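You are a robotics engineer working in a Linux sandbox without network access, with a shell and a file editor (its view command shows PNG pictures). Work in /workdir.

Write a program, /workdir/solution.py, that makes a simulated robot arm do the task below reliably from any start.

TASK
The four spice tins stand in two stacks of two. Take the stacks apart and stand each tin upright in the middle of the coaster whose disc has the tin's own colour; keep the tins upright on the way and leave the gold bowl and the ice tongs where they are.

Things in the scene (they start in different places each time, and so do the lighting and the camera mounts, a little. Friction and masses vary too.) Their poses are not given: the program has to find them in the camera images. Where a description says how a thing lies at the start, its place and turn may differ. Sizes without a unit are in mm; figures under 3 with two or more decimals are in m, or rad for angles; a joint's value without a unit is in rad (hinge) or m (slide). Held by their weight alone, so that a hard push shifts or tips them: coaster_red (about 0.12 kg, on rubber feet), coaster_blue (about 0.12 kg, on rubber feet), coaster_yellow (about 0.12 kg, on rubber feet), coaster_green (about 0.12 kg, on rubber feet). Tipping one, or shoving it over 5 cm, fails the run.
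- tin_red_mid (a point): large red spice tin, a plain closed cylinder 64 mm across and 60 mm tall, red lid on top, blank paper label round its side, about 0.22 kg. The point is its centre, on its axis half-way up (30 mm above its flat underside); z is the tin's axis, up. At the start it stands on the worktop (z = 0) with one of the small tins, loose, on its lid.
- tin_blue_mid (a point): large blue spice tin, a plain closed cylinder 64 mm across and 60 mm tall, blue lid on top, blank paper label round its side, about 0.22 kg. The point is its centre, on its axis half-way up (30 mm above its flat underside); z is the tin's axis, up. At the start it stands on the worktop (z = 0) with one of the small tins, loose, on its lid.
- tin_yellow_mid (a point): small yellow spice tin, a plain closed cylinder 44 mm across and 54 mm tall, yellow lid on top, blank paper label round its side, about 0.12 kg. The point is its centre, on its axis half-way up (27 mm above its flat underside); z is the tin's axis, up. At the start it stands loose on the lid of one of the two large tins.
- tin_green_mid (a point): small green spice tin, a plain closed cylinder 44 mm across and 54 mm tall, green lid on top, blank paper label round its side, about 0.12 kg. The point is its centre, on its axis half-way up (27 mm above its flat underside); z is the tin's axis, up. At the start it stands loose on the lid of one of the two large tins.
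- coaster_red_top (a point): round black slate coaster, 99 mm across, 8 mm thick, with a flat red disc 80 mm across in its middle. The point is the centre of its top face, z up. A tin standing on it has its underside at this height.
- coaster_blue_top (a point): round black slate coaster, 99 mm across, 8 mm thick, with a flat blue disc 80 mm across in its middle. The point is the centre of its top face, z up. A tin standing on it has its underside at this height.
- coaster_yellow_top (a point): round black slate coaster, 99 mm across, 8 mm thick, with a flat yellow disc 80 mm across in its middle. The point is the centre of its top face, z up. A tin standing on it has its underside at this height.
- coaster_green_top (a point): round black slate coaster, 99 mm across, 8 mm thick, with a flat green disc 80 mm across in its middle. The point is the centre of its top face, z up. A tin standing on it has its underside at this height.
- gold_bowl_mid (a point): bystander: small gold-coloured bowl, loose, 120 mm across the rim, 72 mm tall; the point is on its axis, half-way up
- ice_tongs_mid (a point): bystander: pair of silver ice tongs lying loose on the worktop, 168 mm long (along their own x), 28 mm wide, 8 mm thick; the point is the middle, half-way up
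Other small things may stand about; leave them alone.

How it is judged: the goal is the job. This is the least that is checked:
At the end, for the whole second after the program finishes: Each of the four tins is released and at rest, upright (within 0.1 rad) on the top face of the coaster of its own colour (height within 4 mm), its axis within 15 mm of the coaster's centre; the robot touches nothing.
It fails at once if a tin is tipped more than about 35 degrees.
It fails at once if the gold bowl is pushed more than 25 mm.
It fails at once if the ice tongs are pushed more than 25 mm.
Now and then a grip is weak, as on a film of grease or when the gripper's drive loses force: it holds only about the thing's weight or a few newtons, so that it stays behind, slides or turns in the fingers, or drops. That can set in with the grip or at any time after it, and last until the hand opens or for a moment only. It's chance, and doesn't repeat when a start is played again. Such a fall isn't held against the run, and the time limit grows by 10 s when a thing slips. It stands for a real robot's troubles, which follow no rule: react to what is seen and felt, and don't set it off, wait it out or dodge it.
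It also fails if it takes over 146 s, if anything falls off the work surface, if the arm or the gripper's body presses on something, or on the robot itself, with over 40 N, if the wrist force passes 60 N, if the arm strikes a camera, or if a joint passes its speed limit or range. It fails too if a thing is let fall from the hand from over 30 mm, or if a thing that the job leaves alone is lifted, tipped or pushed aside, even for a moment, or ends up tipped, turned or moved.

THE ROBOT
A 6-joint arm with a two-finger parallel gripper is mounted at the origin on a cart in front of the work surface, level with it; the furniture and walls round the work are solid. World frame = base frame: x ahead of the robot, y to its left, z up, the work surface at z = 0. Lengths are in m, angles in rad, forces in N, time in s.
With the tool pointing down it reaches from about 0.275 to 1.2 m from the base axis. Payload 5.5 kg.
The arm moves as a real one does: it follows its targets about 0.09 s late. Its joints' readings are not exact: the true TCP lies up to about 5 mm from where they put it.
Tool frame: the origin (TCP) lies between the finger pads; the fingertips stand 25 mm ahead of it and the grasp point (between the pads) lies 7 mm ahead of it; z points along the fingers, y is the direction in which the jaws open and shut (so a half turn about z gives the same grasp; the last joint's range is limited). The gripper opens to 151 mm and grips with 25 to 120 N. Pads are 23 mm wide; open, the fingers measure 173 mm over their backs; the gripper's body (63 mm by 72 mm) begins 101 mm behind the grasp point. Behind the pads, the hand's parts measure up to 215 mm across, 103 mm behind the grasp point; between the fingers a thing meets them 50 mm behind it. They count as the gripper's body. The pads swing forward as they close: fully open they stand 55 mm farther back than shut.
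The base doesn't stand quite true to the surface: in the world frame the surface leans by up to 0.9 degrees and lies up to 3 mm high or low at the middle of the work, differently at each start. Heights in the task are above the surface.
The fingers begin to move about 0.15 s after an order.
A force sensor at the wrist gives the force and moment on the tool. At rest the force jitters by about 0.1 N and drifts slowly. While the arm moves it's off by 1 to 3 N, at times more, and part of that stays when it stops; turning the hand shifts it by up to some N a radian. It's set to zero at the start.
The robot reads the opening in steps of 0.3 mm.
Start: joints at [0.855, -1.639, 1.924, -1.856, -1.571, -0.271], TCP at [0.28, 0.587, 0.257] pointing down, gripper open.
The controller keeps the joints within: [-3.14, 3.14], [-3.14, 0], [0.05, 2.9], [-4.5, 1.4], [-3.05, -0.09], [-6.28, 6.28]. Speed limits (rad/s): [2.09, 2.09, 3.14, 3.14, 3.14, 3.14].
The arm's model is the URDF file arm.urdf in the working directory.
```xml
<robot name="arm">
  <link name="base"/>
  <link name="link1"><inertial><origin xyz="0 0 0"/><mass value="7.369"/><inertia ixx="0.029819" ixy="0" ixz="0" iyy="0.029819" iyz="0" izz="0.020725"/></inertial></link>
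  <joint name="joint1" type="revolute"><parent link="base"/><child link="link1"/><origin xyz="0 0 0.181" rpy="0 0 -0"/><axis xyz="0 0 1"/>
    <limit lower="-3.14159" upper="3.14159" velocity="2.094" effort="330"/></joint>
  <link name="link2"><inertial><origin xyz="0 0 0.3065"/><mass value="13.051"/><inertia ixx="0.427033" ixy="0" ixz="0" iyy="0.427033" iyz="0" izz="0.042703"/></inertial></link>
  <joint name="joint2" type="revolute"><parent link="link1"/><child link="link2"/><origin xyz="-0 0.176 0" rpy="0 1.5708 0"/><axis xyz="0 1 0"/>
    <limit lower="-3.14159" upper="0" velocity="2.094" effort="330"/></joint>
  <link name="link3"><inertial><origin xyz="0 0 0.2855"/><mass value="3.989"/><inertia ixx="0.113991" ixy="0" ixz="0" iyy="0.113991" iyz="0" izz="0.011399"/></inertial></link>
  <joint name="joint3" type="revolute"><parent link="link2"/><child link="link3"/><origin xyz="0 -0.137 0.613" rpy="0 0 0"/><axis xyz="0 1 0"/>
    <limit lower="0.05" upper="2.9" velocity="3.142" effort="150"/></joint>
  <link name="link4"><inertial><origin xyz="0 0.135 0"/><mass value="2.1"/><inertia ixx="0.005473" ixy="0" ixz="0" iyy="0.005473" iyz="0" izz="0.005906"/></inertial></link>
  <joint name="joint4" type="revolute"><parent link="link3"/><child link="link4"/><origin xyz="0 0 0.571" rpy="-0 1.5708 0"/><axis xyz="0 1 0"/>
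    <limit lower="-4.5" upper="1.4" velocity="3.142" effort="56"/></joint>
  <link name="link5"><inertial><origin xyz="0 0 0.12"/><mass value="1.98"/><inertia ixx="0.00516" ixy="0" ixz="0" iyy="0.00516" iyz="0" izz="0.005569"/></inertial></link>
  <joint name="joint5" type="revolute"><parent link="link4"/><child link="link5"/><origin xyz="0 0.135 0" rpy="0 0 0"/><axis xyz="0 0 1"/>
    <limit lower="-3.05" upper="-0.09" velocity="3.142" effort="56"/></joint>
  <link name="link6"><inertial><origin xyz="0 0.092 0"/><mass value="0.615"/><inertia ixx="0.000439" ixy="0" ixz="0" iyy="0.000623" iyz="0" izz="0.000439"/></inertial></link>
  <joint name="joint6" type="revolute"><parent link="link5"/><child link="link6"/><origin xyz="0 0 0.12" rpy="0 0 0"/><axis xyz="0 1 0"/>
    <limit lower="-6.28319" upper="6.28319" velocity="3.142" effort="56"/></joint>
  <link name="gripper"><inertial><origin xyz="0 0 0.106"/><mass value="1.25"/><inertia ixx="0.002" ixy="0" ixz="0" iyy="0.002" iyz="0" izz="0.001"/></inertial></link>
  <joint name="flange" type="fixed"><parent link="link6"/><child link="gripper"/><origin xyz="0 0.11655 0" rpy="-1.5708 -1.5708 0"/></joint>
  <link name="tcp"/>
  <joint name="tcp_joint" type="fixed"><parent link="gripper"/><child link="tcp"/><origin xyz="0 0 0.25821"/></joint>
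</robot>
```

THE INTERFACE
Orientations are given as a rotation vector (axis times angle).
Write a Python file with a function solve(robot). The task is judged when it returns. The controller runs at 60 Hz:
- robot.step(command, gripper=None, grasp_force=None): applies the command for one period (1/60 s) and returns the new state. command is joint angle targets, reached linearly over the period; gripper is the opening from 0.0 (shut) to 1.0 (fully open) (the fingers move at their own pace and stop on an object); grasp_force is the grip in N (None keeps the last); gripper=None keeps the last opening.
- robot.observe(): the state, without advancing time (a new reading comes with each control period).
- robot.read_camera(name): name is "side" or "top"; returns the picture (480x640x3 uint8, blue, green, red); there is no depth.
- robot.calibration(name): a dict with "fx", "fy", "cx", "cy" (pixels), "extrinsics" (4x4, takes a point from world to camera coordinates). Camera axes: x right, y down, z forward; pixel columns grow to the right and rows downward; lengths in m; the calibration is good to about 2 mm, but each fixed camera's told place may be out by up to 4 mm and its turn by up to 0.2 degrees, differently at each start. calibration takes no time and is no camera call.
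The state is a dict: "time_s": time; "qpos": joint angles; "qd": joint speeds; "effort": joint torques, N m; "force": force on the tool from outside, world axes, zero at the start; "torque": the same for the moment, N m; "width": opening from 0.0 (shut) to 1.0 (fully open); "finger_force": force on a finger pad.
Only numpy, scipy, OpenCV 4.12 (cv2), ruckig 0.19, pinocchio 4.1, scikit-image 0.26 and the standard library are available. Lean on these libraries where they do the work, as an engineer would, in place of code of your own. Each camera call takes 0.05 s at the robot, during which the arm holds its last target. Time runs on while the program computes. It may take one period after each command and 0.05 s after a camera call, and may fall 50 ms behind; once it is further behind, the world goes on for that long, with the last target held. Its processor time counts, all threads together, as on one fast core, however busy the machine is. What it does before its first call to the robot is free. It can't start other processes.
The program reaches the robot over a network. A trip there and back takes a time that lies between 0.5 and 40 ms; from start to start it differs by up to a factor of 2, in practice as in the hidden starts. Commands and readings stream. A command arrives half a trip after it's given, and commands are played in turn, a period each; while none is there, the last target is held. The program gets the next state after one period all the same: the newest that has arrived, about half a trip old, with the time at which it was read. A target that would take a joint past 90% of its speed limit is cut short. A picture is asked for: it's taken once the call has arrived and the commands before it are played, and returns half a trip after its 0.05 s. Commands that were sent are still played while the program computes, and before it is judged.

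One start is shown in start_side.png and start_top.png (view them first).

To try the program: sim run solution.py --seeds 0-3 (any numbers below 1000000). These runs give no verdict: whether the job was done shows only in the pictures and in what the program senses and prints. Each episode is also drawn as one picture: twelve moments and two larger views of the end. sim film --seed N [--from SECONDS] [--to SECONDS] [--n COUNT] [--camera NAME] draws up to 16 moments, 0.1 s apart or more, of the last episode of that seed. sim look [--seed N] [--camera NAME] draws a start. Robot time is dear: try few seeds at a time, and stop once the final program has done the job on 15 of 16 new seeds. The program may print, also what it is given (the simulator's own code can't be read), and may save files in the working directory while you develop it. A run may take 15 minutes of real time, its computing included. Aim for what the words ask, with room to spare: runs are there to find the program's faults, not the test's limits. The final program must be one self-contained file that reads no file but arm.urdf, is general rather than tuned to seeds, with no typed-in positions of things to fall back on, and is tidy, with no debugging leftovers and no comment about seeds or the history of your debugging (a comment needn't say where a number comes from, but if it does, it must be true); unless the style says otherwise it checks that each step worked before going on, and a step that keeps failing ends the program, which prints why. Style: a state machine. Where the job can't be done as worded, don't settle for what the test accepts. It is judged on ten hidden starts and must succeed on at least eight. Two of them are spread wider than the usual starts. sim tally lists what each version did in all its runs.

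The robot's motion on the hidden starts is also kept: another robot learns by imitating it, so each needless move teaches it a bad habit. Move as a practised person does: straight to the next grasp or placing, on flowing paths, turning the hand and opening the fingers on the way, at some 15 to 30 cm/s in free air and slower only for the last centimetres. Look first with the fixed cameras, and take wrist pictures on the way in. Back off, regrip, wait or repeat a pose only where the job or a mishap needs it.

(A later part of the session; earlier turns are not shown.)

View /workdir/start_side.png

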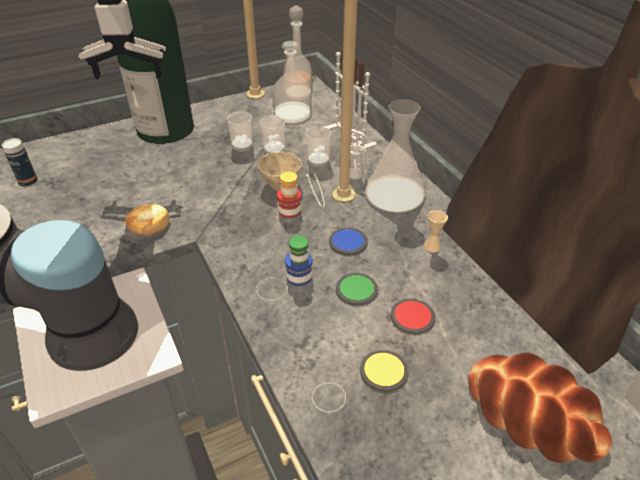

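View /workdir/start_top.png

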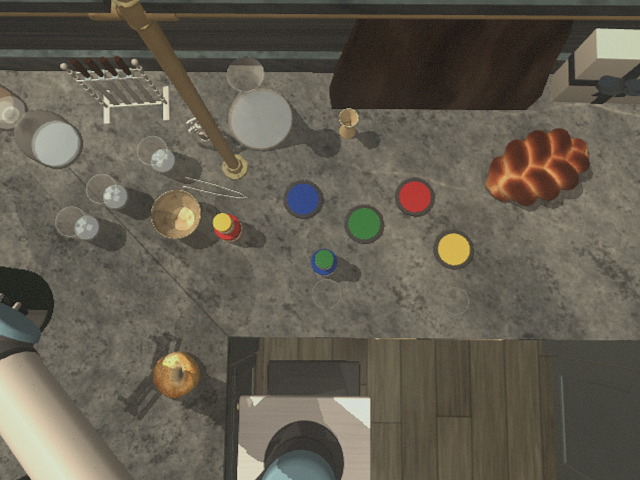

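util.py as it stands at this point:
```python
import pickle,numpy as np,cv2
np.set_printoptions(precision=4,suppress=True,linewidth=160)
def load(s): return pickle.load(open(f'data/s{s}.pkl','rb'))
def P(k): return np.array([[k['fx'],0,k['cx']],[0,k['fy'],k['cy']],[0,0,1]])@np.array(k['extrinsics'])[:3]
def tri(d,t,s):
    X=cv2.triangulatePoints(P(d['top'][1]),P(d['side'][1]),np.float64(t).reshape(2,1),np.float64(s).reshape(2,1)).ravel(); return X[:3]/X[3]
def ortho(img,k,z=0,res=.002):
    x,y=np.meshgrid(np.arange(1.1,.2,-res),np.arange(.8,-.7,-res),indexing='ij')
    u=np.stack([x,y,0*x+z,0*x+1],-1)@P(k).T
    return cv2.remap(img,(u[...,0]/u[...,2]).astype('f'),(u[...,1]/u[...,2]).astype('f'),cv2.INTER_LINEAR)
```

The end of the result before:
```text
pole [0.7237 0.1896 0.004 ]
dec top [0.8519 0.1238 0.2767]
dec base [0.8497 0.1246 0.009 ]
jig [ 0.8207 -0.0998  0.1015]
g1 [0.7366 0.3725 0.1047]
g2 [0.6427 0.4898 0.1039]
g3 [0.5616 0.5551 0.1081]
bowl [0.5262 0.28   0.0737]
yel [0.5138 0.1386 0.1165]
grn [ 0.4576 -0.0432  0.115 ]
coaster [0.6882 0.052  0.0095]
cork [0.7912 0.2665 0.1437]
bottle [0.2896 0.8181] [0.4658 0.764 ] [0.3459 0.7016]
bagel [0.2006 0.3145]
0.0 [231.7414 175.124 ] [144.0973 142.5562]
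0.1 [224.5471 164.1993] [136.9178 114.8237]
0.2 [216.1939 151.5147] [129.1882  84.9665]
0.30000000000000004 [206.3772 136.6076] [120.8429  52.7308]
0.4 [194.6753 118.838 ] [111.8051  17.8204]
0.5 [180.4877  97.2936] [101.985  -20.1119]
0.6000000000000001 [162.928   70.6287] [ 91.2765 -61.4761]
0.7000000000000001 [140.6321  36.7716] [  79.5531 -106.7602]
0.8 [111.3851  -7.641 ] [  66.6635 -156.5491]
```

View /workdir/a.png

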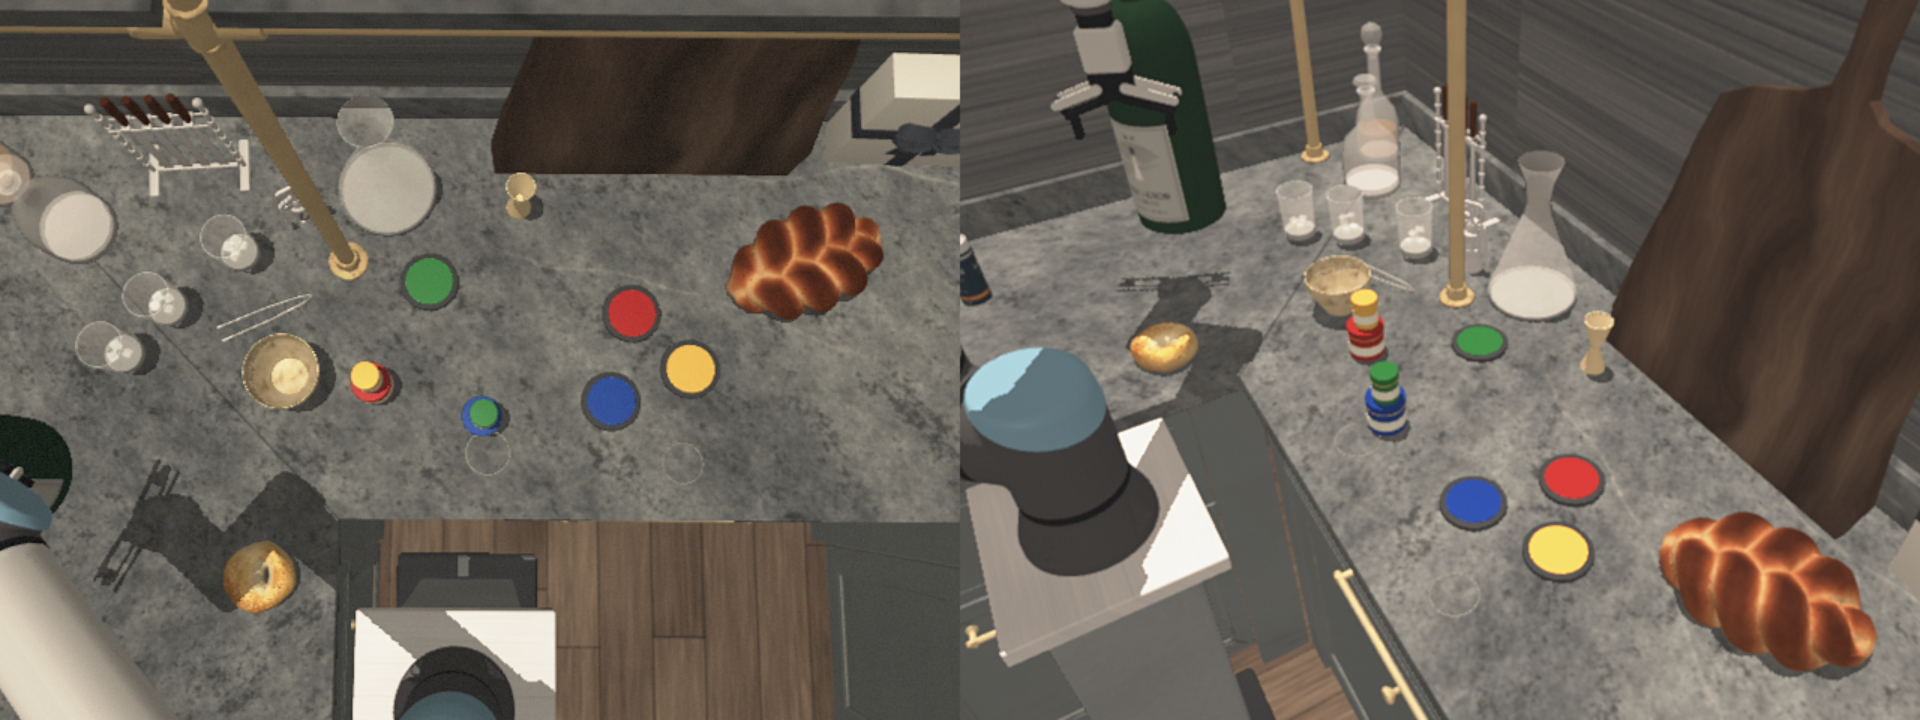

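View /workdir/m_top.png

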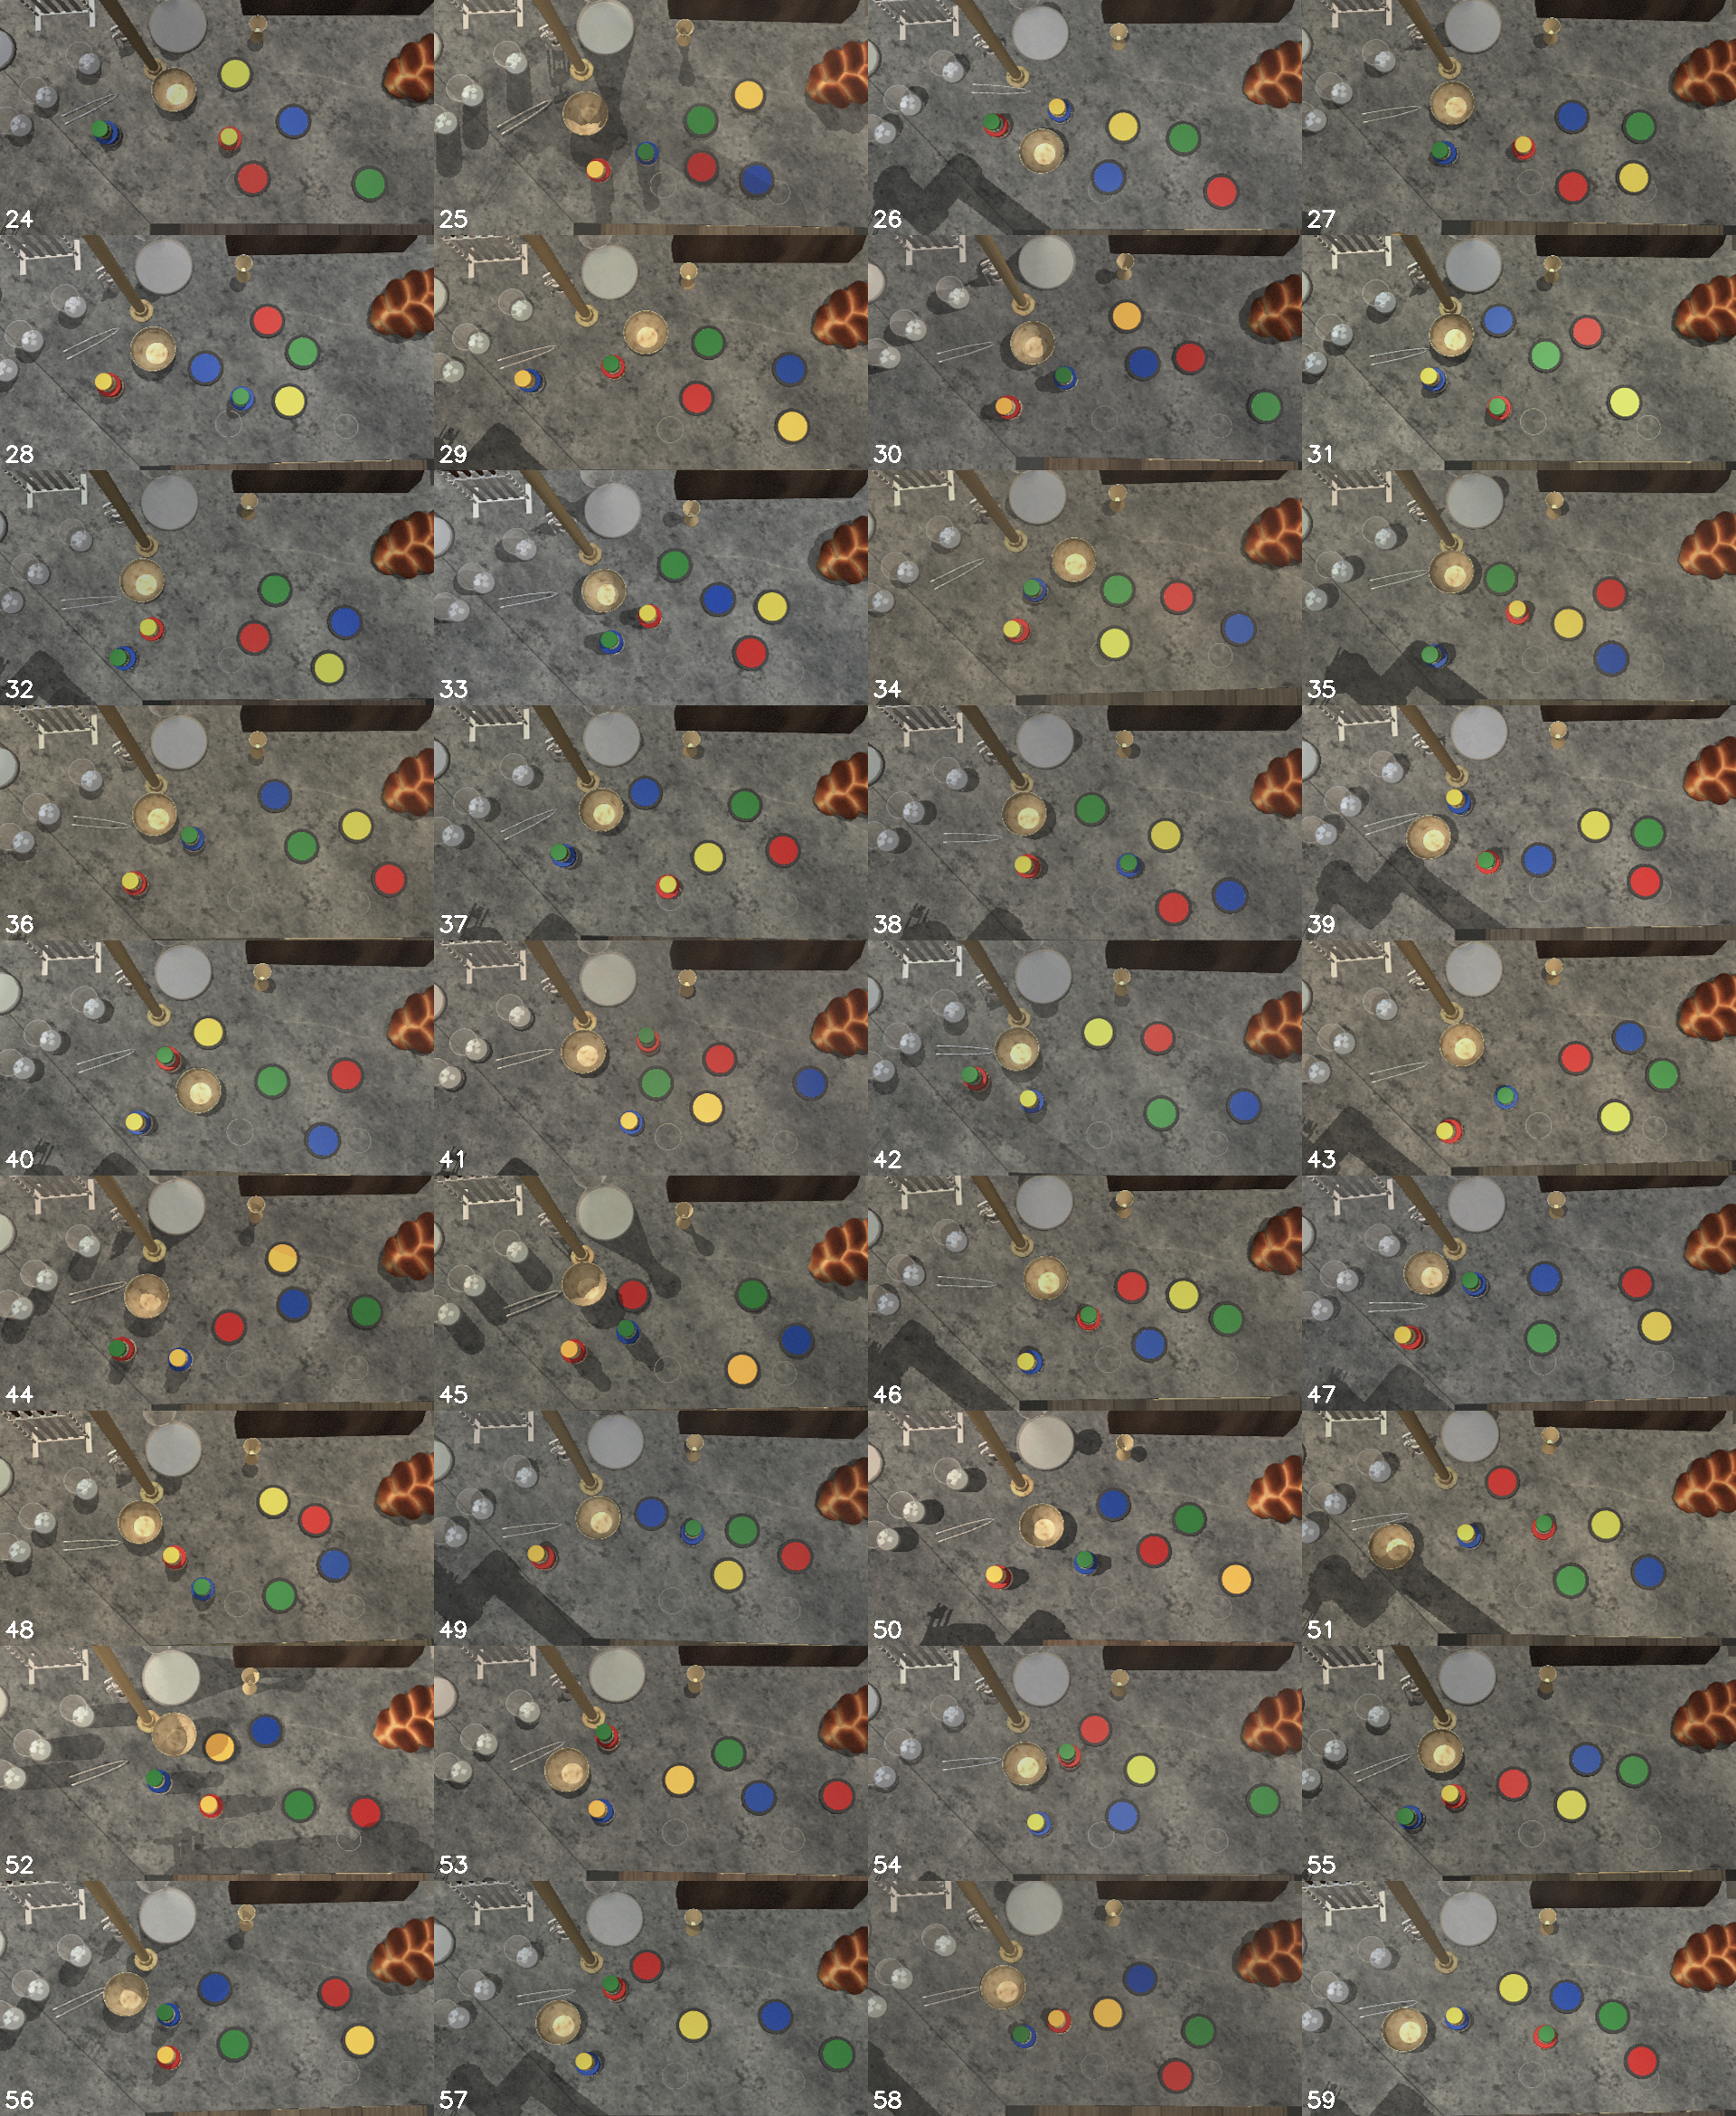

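```bash
cd /workdir; cat > probe.py <<'E'
import numpy as np, pickle, pinocchio as pin
from scipy.spatial.transform import Rotation as Ro
m=pin.buildModelFromUrdf('arm.urdf');D=m.createData();F=m.getFrameId('tcp')
def ik(p,q):
    T=pin.SE3(Ro.from_euler('ZX',[p[3],np.pi]).as_matrix(),p[:3].copy())
    for _ in range(4):
        pin.framesForwardKinematics(m,D,q);e=pin.log6(D.oMf[F].actInv(T)).vector
        q=q+np.linalg.solve(pin.computeFrameJacobian(m,D,q,F),e)
    return q
def solve(robot):
    q=np.array(robot.observe()['qpos']);pin.framesForwardKinematics(m,D,q);R=D.oMf[F].rotation
    p=np.r_[D.oMf[F].translation,np.arctan2(R[1,0],R[0,0])];print(p)
    out={'cal':{c:robot.calibration(c) for c in ('top','side')},'im':[]}
    def go(g,T):
        nonlocal p,q
        g=np.array(g)
        for t in np.linspace(0,1,int(T*60)):
            q=ik(p+(g-p)*(3*t*t-2*t**3),q);robot.step(q)
        p=g
    def grip(w,n=50):
        l=[robot.step(q,w/151,40) for _ in range(n)];print(w,[round(s['width']*151,1) for s in l[::4]],l[-1]['finger_force'])
    def shot(w): out['im'].append((w,p.copy(),robot.read_camera('side'),robot.read_camera('top')))
    go([.4,-.35,.2,1.05],3.5);go([.4,-.42,.07,1.05],1)
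    for w in (151,96,64,0): grip(w);shot(w)
    for w in (0,64):
        grip(w);go([.4,-.42,.04,1.05],.6)
        for _ in range(15): s=robot.step(q)
        f0=s['force'][2];l=[]
        while s['force'][2]-f0<4 and p[2]>0:
            p[2]-=.01/60;q=ik(p,q);s=robot.step(q);l.append(round(s['force'][2]-f0,1))
        pin.framesForwardKinematics(m,D,np.array(s['qpos']));print('touch',w,p[2],D.oMf[F].translation,[float(x) for x in l[-12:]])
        go([.4,-.42,.07,1.05],.5)
    go([.4,-.42,.07,1.05-1.57],1.2);grip(96,30);shot(96)
    go([.45,-.25,.1,0],1.2);grip(96,10);shot(96)
    pickle.dump(out,open('data/probe.pkl','wb'))
E
sim run probe.py --seeds 0
python3 -c "
from util import *
o=pickle.load(open('data/probe.pkl','rb'));L=[]
for w,p,s,t in o['im'][:5]:
    z,y=np.meshgrid(np.arange(.5,-.05,-.0006),np.arange(-.12,.12,.0006),indexing='ij');e=np.array([np.sin(1.05),-np.cos(1.05)])
    u=np.stack([p[0]+y*e[0],p[1]+y*e[1],p[2]+z,0*z+1],-1)@P(o['cal']['side']).T
    a=cv2.remap(s,(u[...,0]/u[...,2]).astype('f'),(u[...,1]/u[...,2]).astype('f'),cv2.INTER_CUBIC)
    for k in np.arange(-.04,.5,.02):
        r=int((.5-k)/.0006);a[r,::3]=(0,255,0);cv2.putText(a,str(round(k*1000)),(0,r),0,.4,(0,255,255))
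    for k in np.arange(-.1,.11,.02):a[::3,int((k+.12)/.0006)]=(0,255,0)
    L.append(a)
cv2.imwrite('a.png',np.hstack(L));cv2.imwrite('b.png',np.vstack([np.hstack(o['im'][i][2:]) for i in (1,5)]))
"
for s in $(seq 24 59); do p=$(sim look --seed $s --camera side | sed 's/picture: //'); mv $p data/look_${s}_side.png; done
```

View /workdir/a.png

View /workdir/b.png

```text
seed 0: ran (20.98 s)
  peaks (forces smoothed over 0.04 s; joint_speed as a share of its limit): {'wrist_N': 33.01, 'joint_speed': 0.63}
  printed:
    [0.27968874 0.58674539 0.2569949  1.12602879]
    151 [151.0, 151.0, 151.0, 151.0, 151.0, 151.0, 151.0, 151.0, 151.0, 151.0, 151.0, 151.0, 151.0] 0.0
    96 [151.0, 151.0, 151.0, 146.5, 139.0, 129.7, 118.8, 106.8, 96.4, 95.9, 95.9, 95.9, 95.9] 0.0
    64 [95.9, 95.9, 95.9, 89.8, 79.1, 68.5, 63.9, 63.9, 63.9, 63.9, 63.9, 63.9, 63.9] 0.0
    0 [63.9, 63.9, 63.9, 57.5, 47.1, 36.2, 25.6, 14.9, 4.3, 0.0, 0.0, 0.0, 0.0] 0.0
    0 [0.0, 0.0, 0.0, 0.0, 0.0, 0.0, 0.0, 0.0, -0.0, -0.0, -0.0, -0.0, 0.0] 0.0
    touch 0 0.025333333333333242 [ 0.40001825 -0.42002489  0.02632788] [-0.3, -0.4, -0.2, -0.3, -0.2, -0.5, -0.7, -0.7, -0.4, -0.8, -0.7, 15.5]
    64 [0.0, 0.0, 0.0, 6.4, 17.0, 27.7, 38.4, 49.0, 59.7, 63.9, 63.9, 63.9, 63.9] 0.0
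    touch 64 0.01849999999999995 [ 0.40000145 -0.41997306  0.01946902] [-0.4, -0.2, -0.4, 0.2, -0.0, 0.0, -0.1, -0.2, -0.3, -0.1, -0.2, 10.1]
    96 [63.9, 63.9, 63.9, 70.3, 81.0, 91.6, 95.9, 95.9] 0.0
    96 [95.9, 95.9, 95.9] 0.0
seed 0 drawn, picture: /workdir/pics/film_11_0.png
1 run
```

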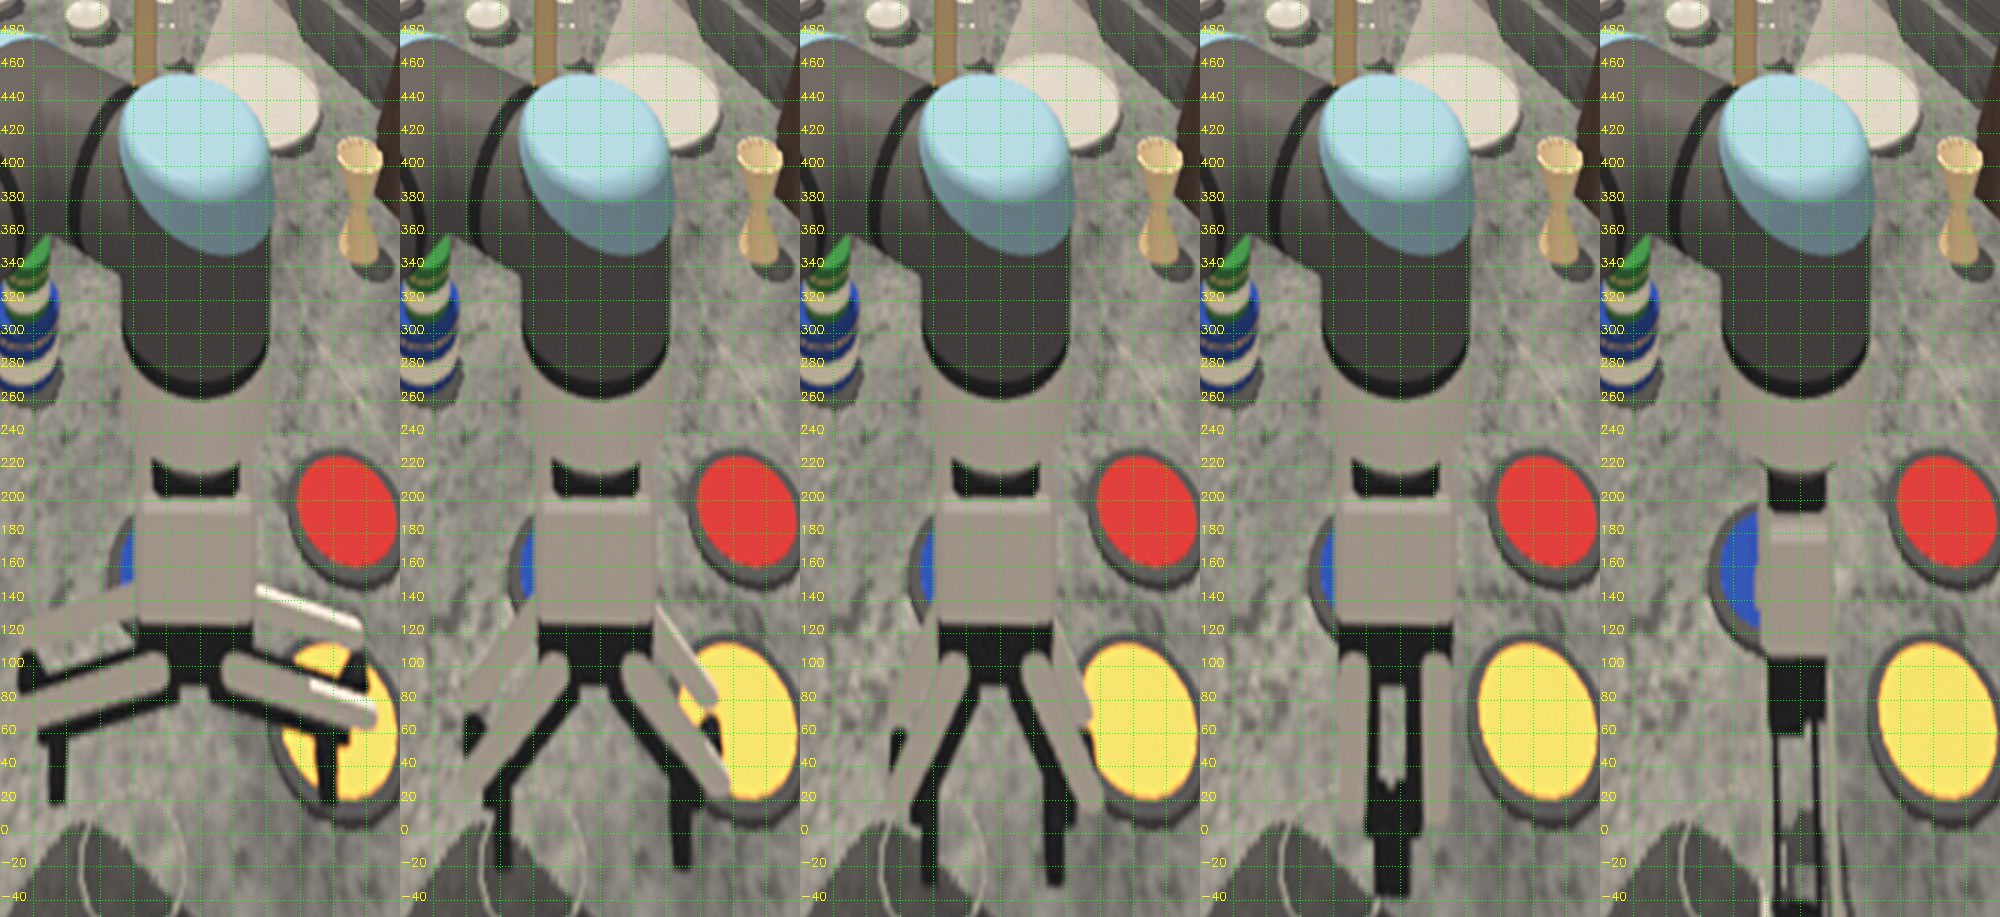

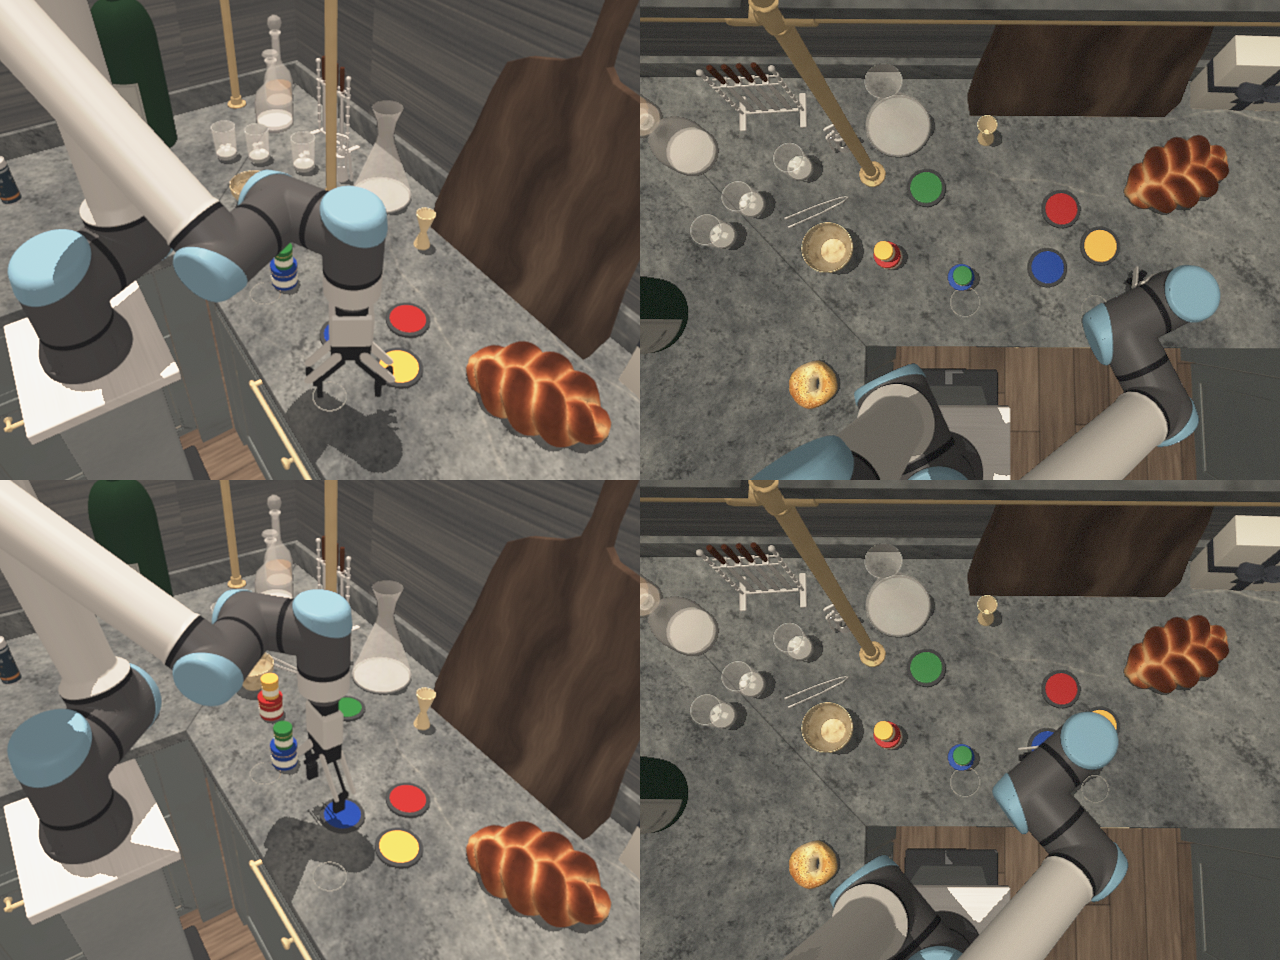

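```bash
cd /workdir; cat > mkcal.py <<'E'
# approximate calibrations for `sim look` pictures, from the worktop's texture (offline tests only)
from util import *
import sys
sift=cv2.SIFT_create(contrastThreshold=.01);bf=cv2.BFMatcher()
def feat(im): return sift.detectAndCompute(cv2.cvtColor(im,cv2.COLOR_BGR2GRAY),None)
ref={}
for c in ('top','side'):
    ref[c]=[]
    for s in (0,3,7):
        im,k=load(s)[c];kp,de=feat(im);u=np.array([p.pt for p in kp])
        X=np.c_[u,np.ones(len(u))]@np.linalg.inv(P(k)[:,[0,1,3]]).T;X=X[:,:2]/X[:,2:]
        x,y=X.T
        ok=((x>.31)&(x<.78)&(y<.03)&(y>-.44))|((x>.31)&(x<.6)&(y<.45)&(y>-.8))|((x>0)&(x<.5)&(y>.4)&(y<.62))|((x>.6)&(x<.7)&(y>0)&(y<.4))|((x>.7)&(x<.97)&(y>-.04)&(y<.03))
        ref[c].append((X[ok],de[ok],k))
for s in range(int(sys.argv[1]),int(sys.argv[2])):
    d={}
    for c in ref:
        im=cv2.imread(f'data/look_{s}_{c}.png');kp,de=feat(im);best=None
        X,rd,k=ref[c][0]
        M=[a for a,b in bf.knnMatch(rd,de,k=2) if a.distance<.8*b.distance]
        O=np.array([[*X[a.queryIdx],0] for a in M]);U=np.array([kp[a.trainIdx].pt for a in M])
        _,inl=cv2.findHomography(O[:,:2],U,cv2.RANSAC,1.);inl=inl.ravel()>0
        K=np.array([[k['fx'],0,k['cx']],[0,k['fy'],k['cy']],[0,0,1]])
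        _,r,t=cv2.solvePnP(O[inl],U[inl],K,None)
        E=np.eye(4);E[:3,:3]=cv2.Rodrigues(r)[0];E[:3,3]=t.ravel()
        d[c]=(im,dict(k,extrinsics=E));print(s,inl.sum(),end=' | ')
    pickle.dump(d,open(f'data/s{s}.pkl','wb'))
E
python3 mkcal.py 10 60
python3 -c "
from util import *
R=[]
for s in (0,6,15,20,31,35,45,52):
    d=load(s);L=[]
    for c,sl in (('top',np.s_[100:320,60:400]),('side',np.s_[100:320,200:460])):
        im=d[c][0][sl];h=cv2.cvtColor(im,cv2.COLOR_BGR2HSV)
        L+=[im,cv2.applyColorMap(h[...,1],cv2.COLORMAP_JET)]
    R.append(np.hstack(L))
cv2.imwrite('a.png',np.vstack(R))
print()
from collections import defaultdict
S=defaultdict(list)
for s in range(60):
    d=load(s);o={c:cv2.cvtColor(ortho(*d[c],.008).astype('f')/255,cv2.COLOR_BGR2HSV) for c in d}
    n,l,st,ce=cv2.connectedComponentsWithStats((o['top'][...,1]>.35).astype('uint8'))
    for i in range(n):
        if 1100<st[i,4]<1600 and 38<st[i,2]<46 and 38<st[i,3]<46:
            k=int((np.median((o['top'][l==i][:,0]+30)%360))//60)
            for c in d: S[k,c].append([np.median((o[c][l==i][:,0]+30)%360)-30,*np.median(o[c][l==i][:,1:],0)])
    for c in d:S[9,c].append(np.median(o[c][200:380,200:700].reshape(-1,3),0))
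for k in sorted(S):print(k,len(S[k]),np.min(S[k],0),np.max(S[k],0))
"
```

View /workdir/a.png

```text
10 713 | 10 832 | 11 569 | 11 611 | 12 681 | 12 895 | 13 673 | 13 807 | 14 649 | 14 864 | 15 715 | 15 837 | 16 635 | 16 864 | 17 617 | 17 852 | 18 638 | 18 859 | 19 605 | 19 830 | 20 595 | 20 825 | 21 612 | 21 782 | 22 697 | 22 805 | 23 558 | 23 753 | 24 694 | 24 750 | 25 493 | 25 549 | 26 629 | 26 754 | 27 595 | 27 814 | 28 699 | 28 882 | 29 679 | 29 844 | 30 602 | 30 788 | 31 667 | 31 867 | 32 657 | 32 841 | 33 662 | 33 835 | 34 605 | 34 796 | 35 623 | 35 846 | 36 657 | 36 730 | 37 751 | 37 945 | 38 654 | 38 825 | 39 669 | 39 910 | 40 654 | 40 904 | 41 599 | 41 813 | 42 600 | 42 778 | 43 645 | 43 910 | 44 584 | 44 714 | 45 564 | 45 724 | 46 619 | 46 793 | 47 730 | 47 905 | 48 696 | 48 910 | 49 624 | 49 893 | 50 634 | 50 857 | 51 637 | 51 757 | 52 538 | 52 639 | 53 663 | 53 883 | 54 589 | 54 753 | 55 649 | 55 851 | 56 622 | 56 716 | 57 615 | 57 883 | 58 575 | 58 903 | 59 768 | 59 922 | 
(0, 'side') 60 [1.0286 0.6456 0.7216] [2.7815 0.7524 0.9569]
(0, 'top') 60 [1.2414 0.596  0.6   ] [5.4545 0.7401 0.8706]
(1, 'side') 60 [35.6     0.488   0.8902] [58.0952  0.6564  0.9686]
(1, 'top') 60 [35.0704  0.5022  0.7373] [64.0678  0.6571  0.9529]
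(2, 'side') 59 [111.5625   0.4205   0.4941] [124.2353   0.5455   0.7216]
(2, 'top') 59 [113.8983   0.4      0.4314] [124.2253   0.5304   0.7098]
(4, 'side') 60 [208.6957   0.4583   0.5451] [228.2609   0.75     0.8706]
(4, 'top') 60 [222.069    0.5143   0.4863] [226.1539   0.7222   0.7216]
(9, 'side') 60 [29.9999  0.0328  0.4745] [47.9999  0.1726  0.6549]
(9, 'top') 60 [38.5713  0.0278  0.3804] [80.0004  0.1508  0.4863]
```

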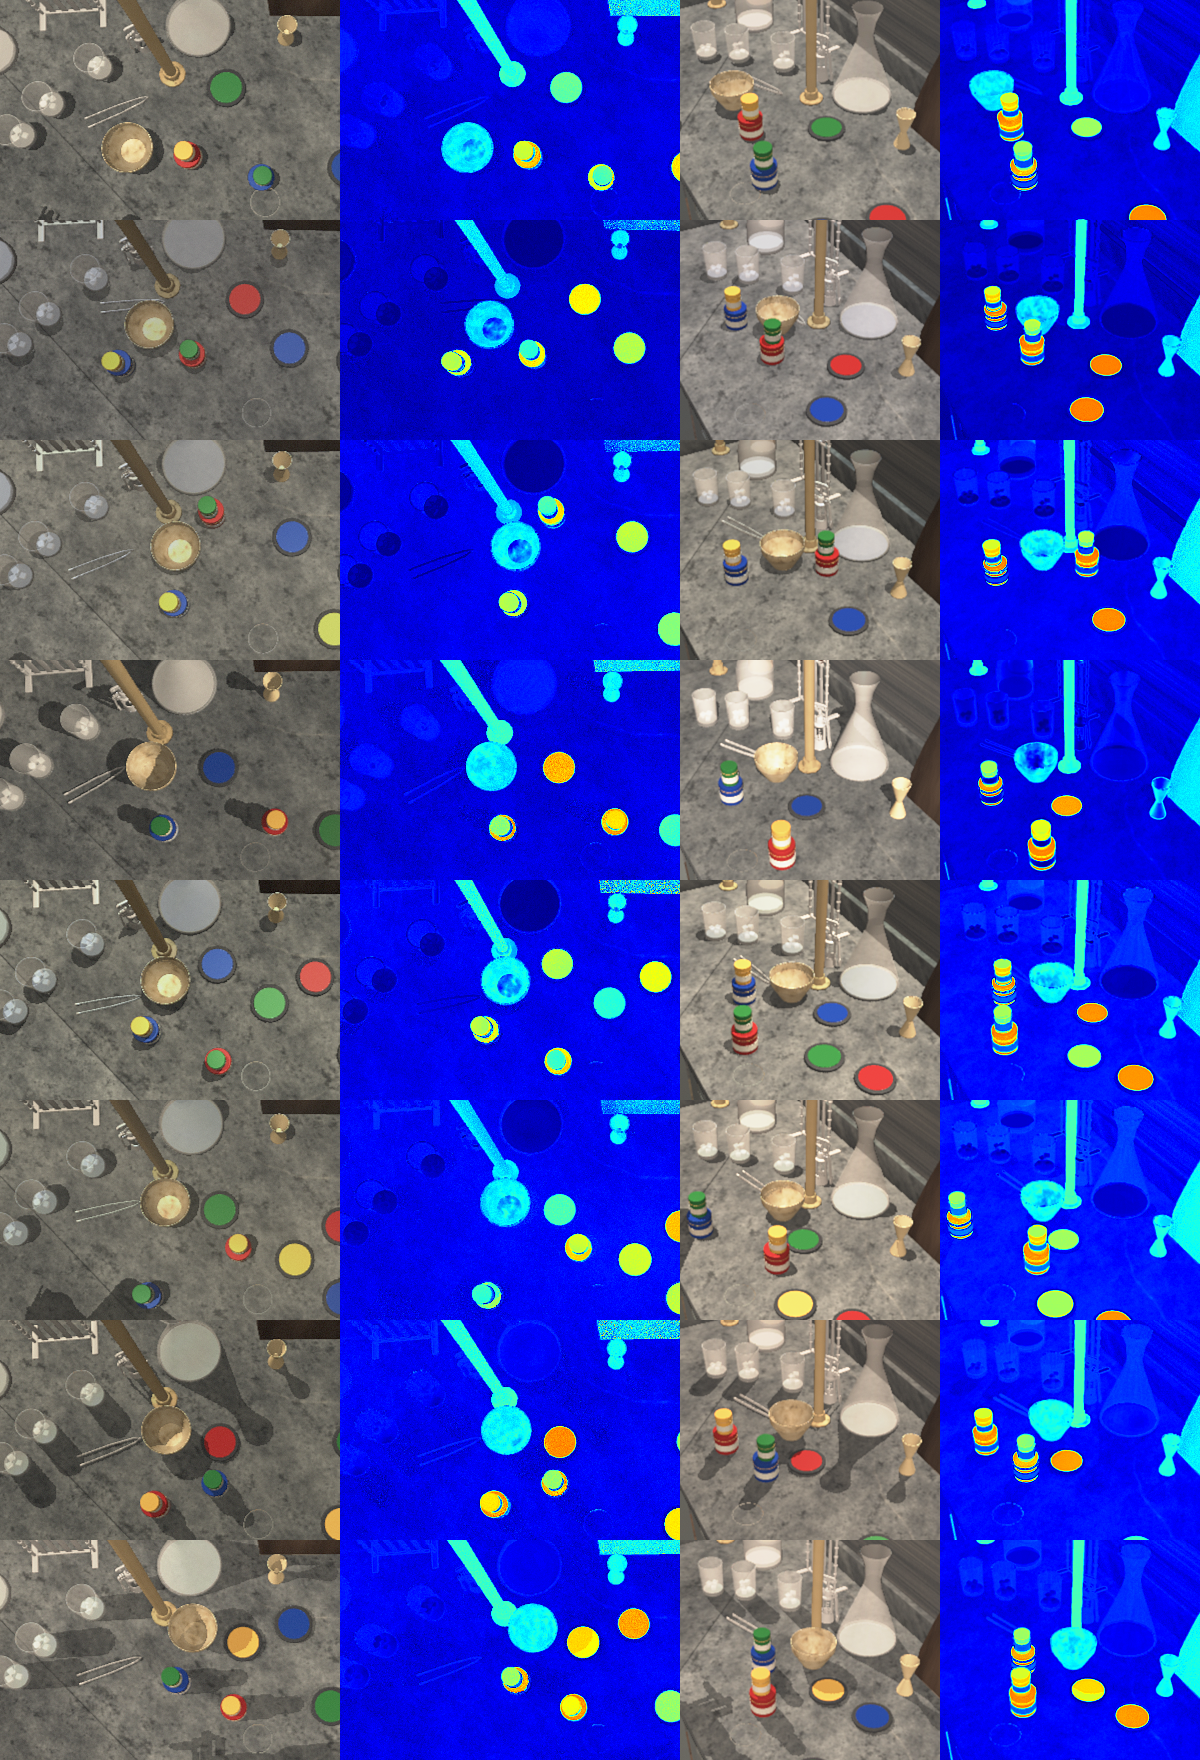

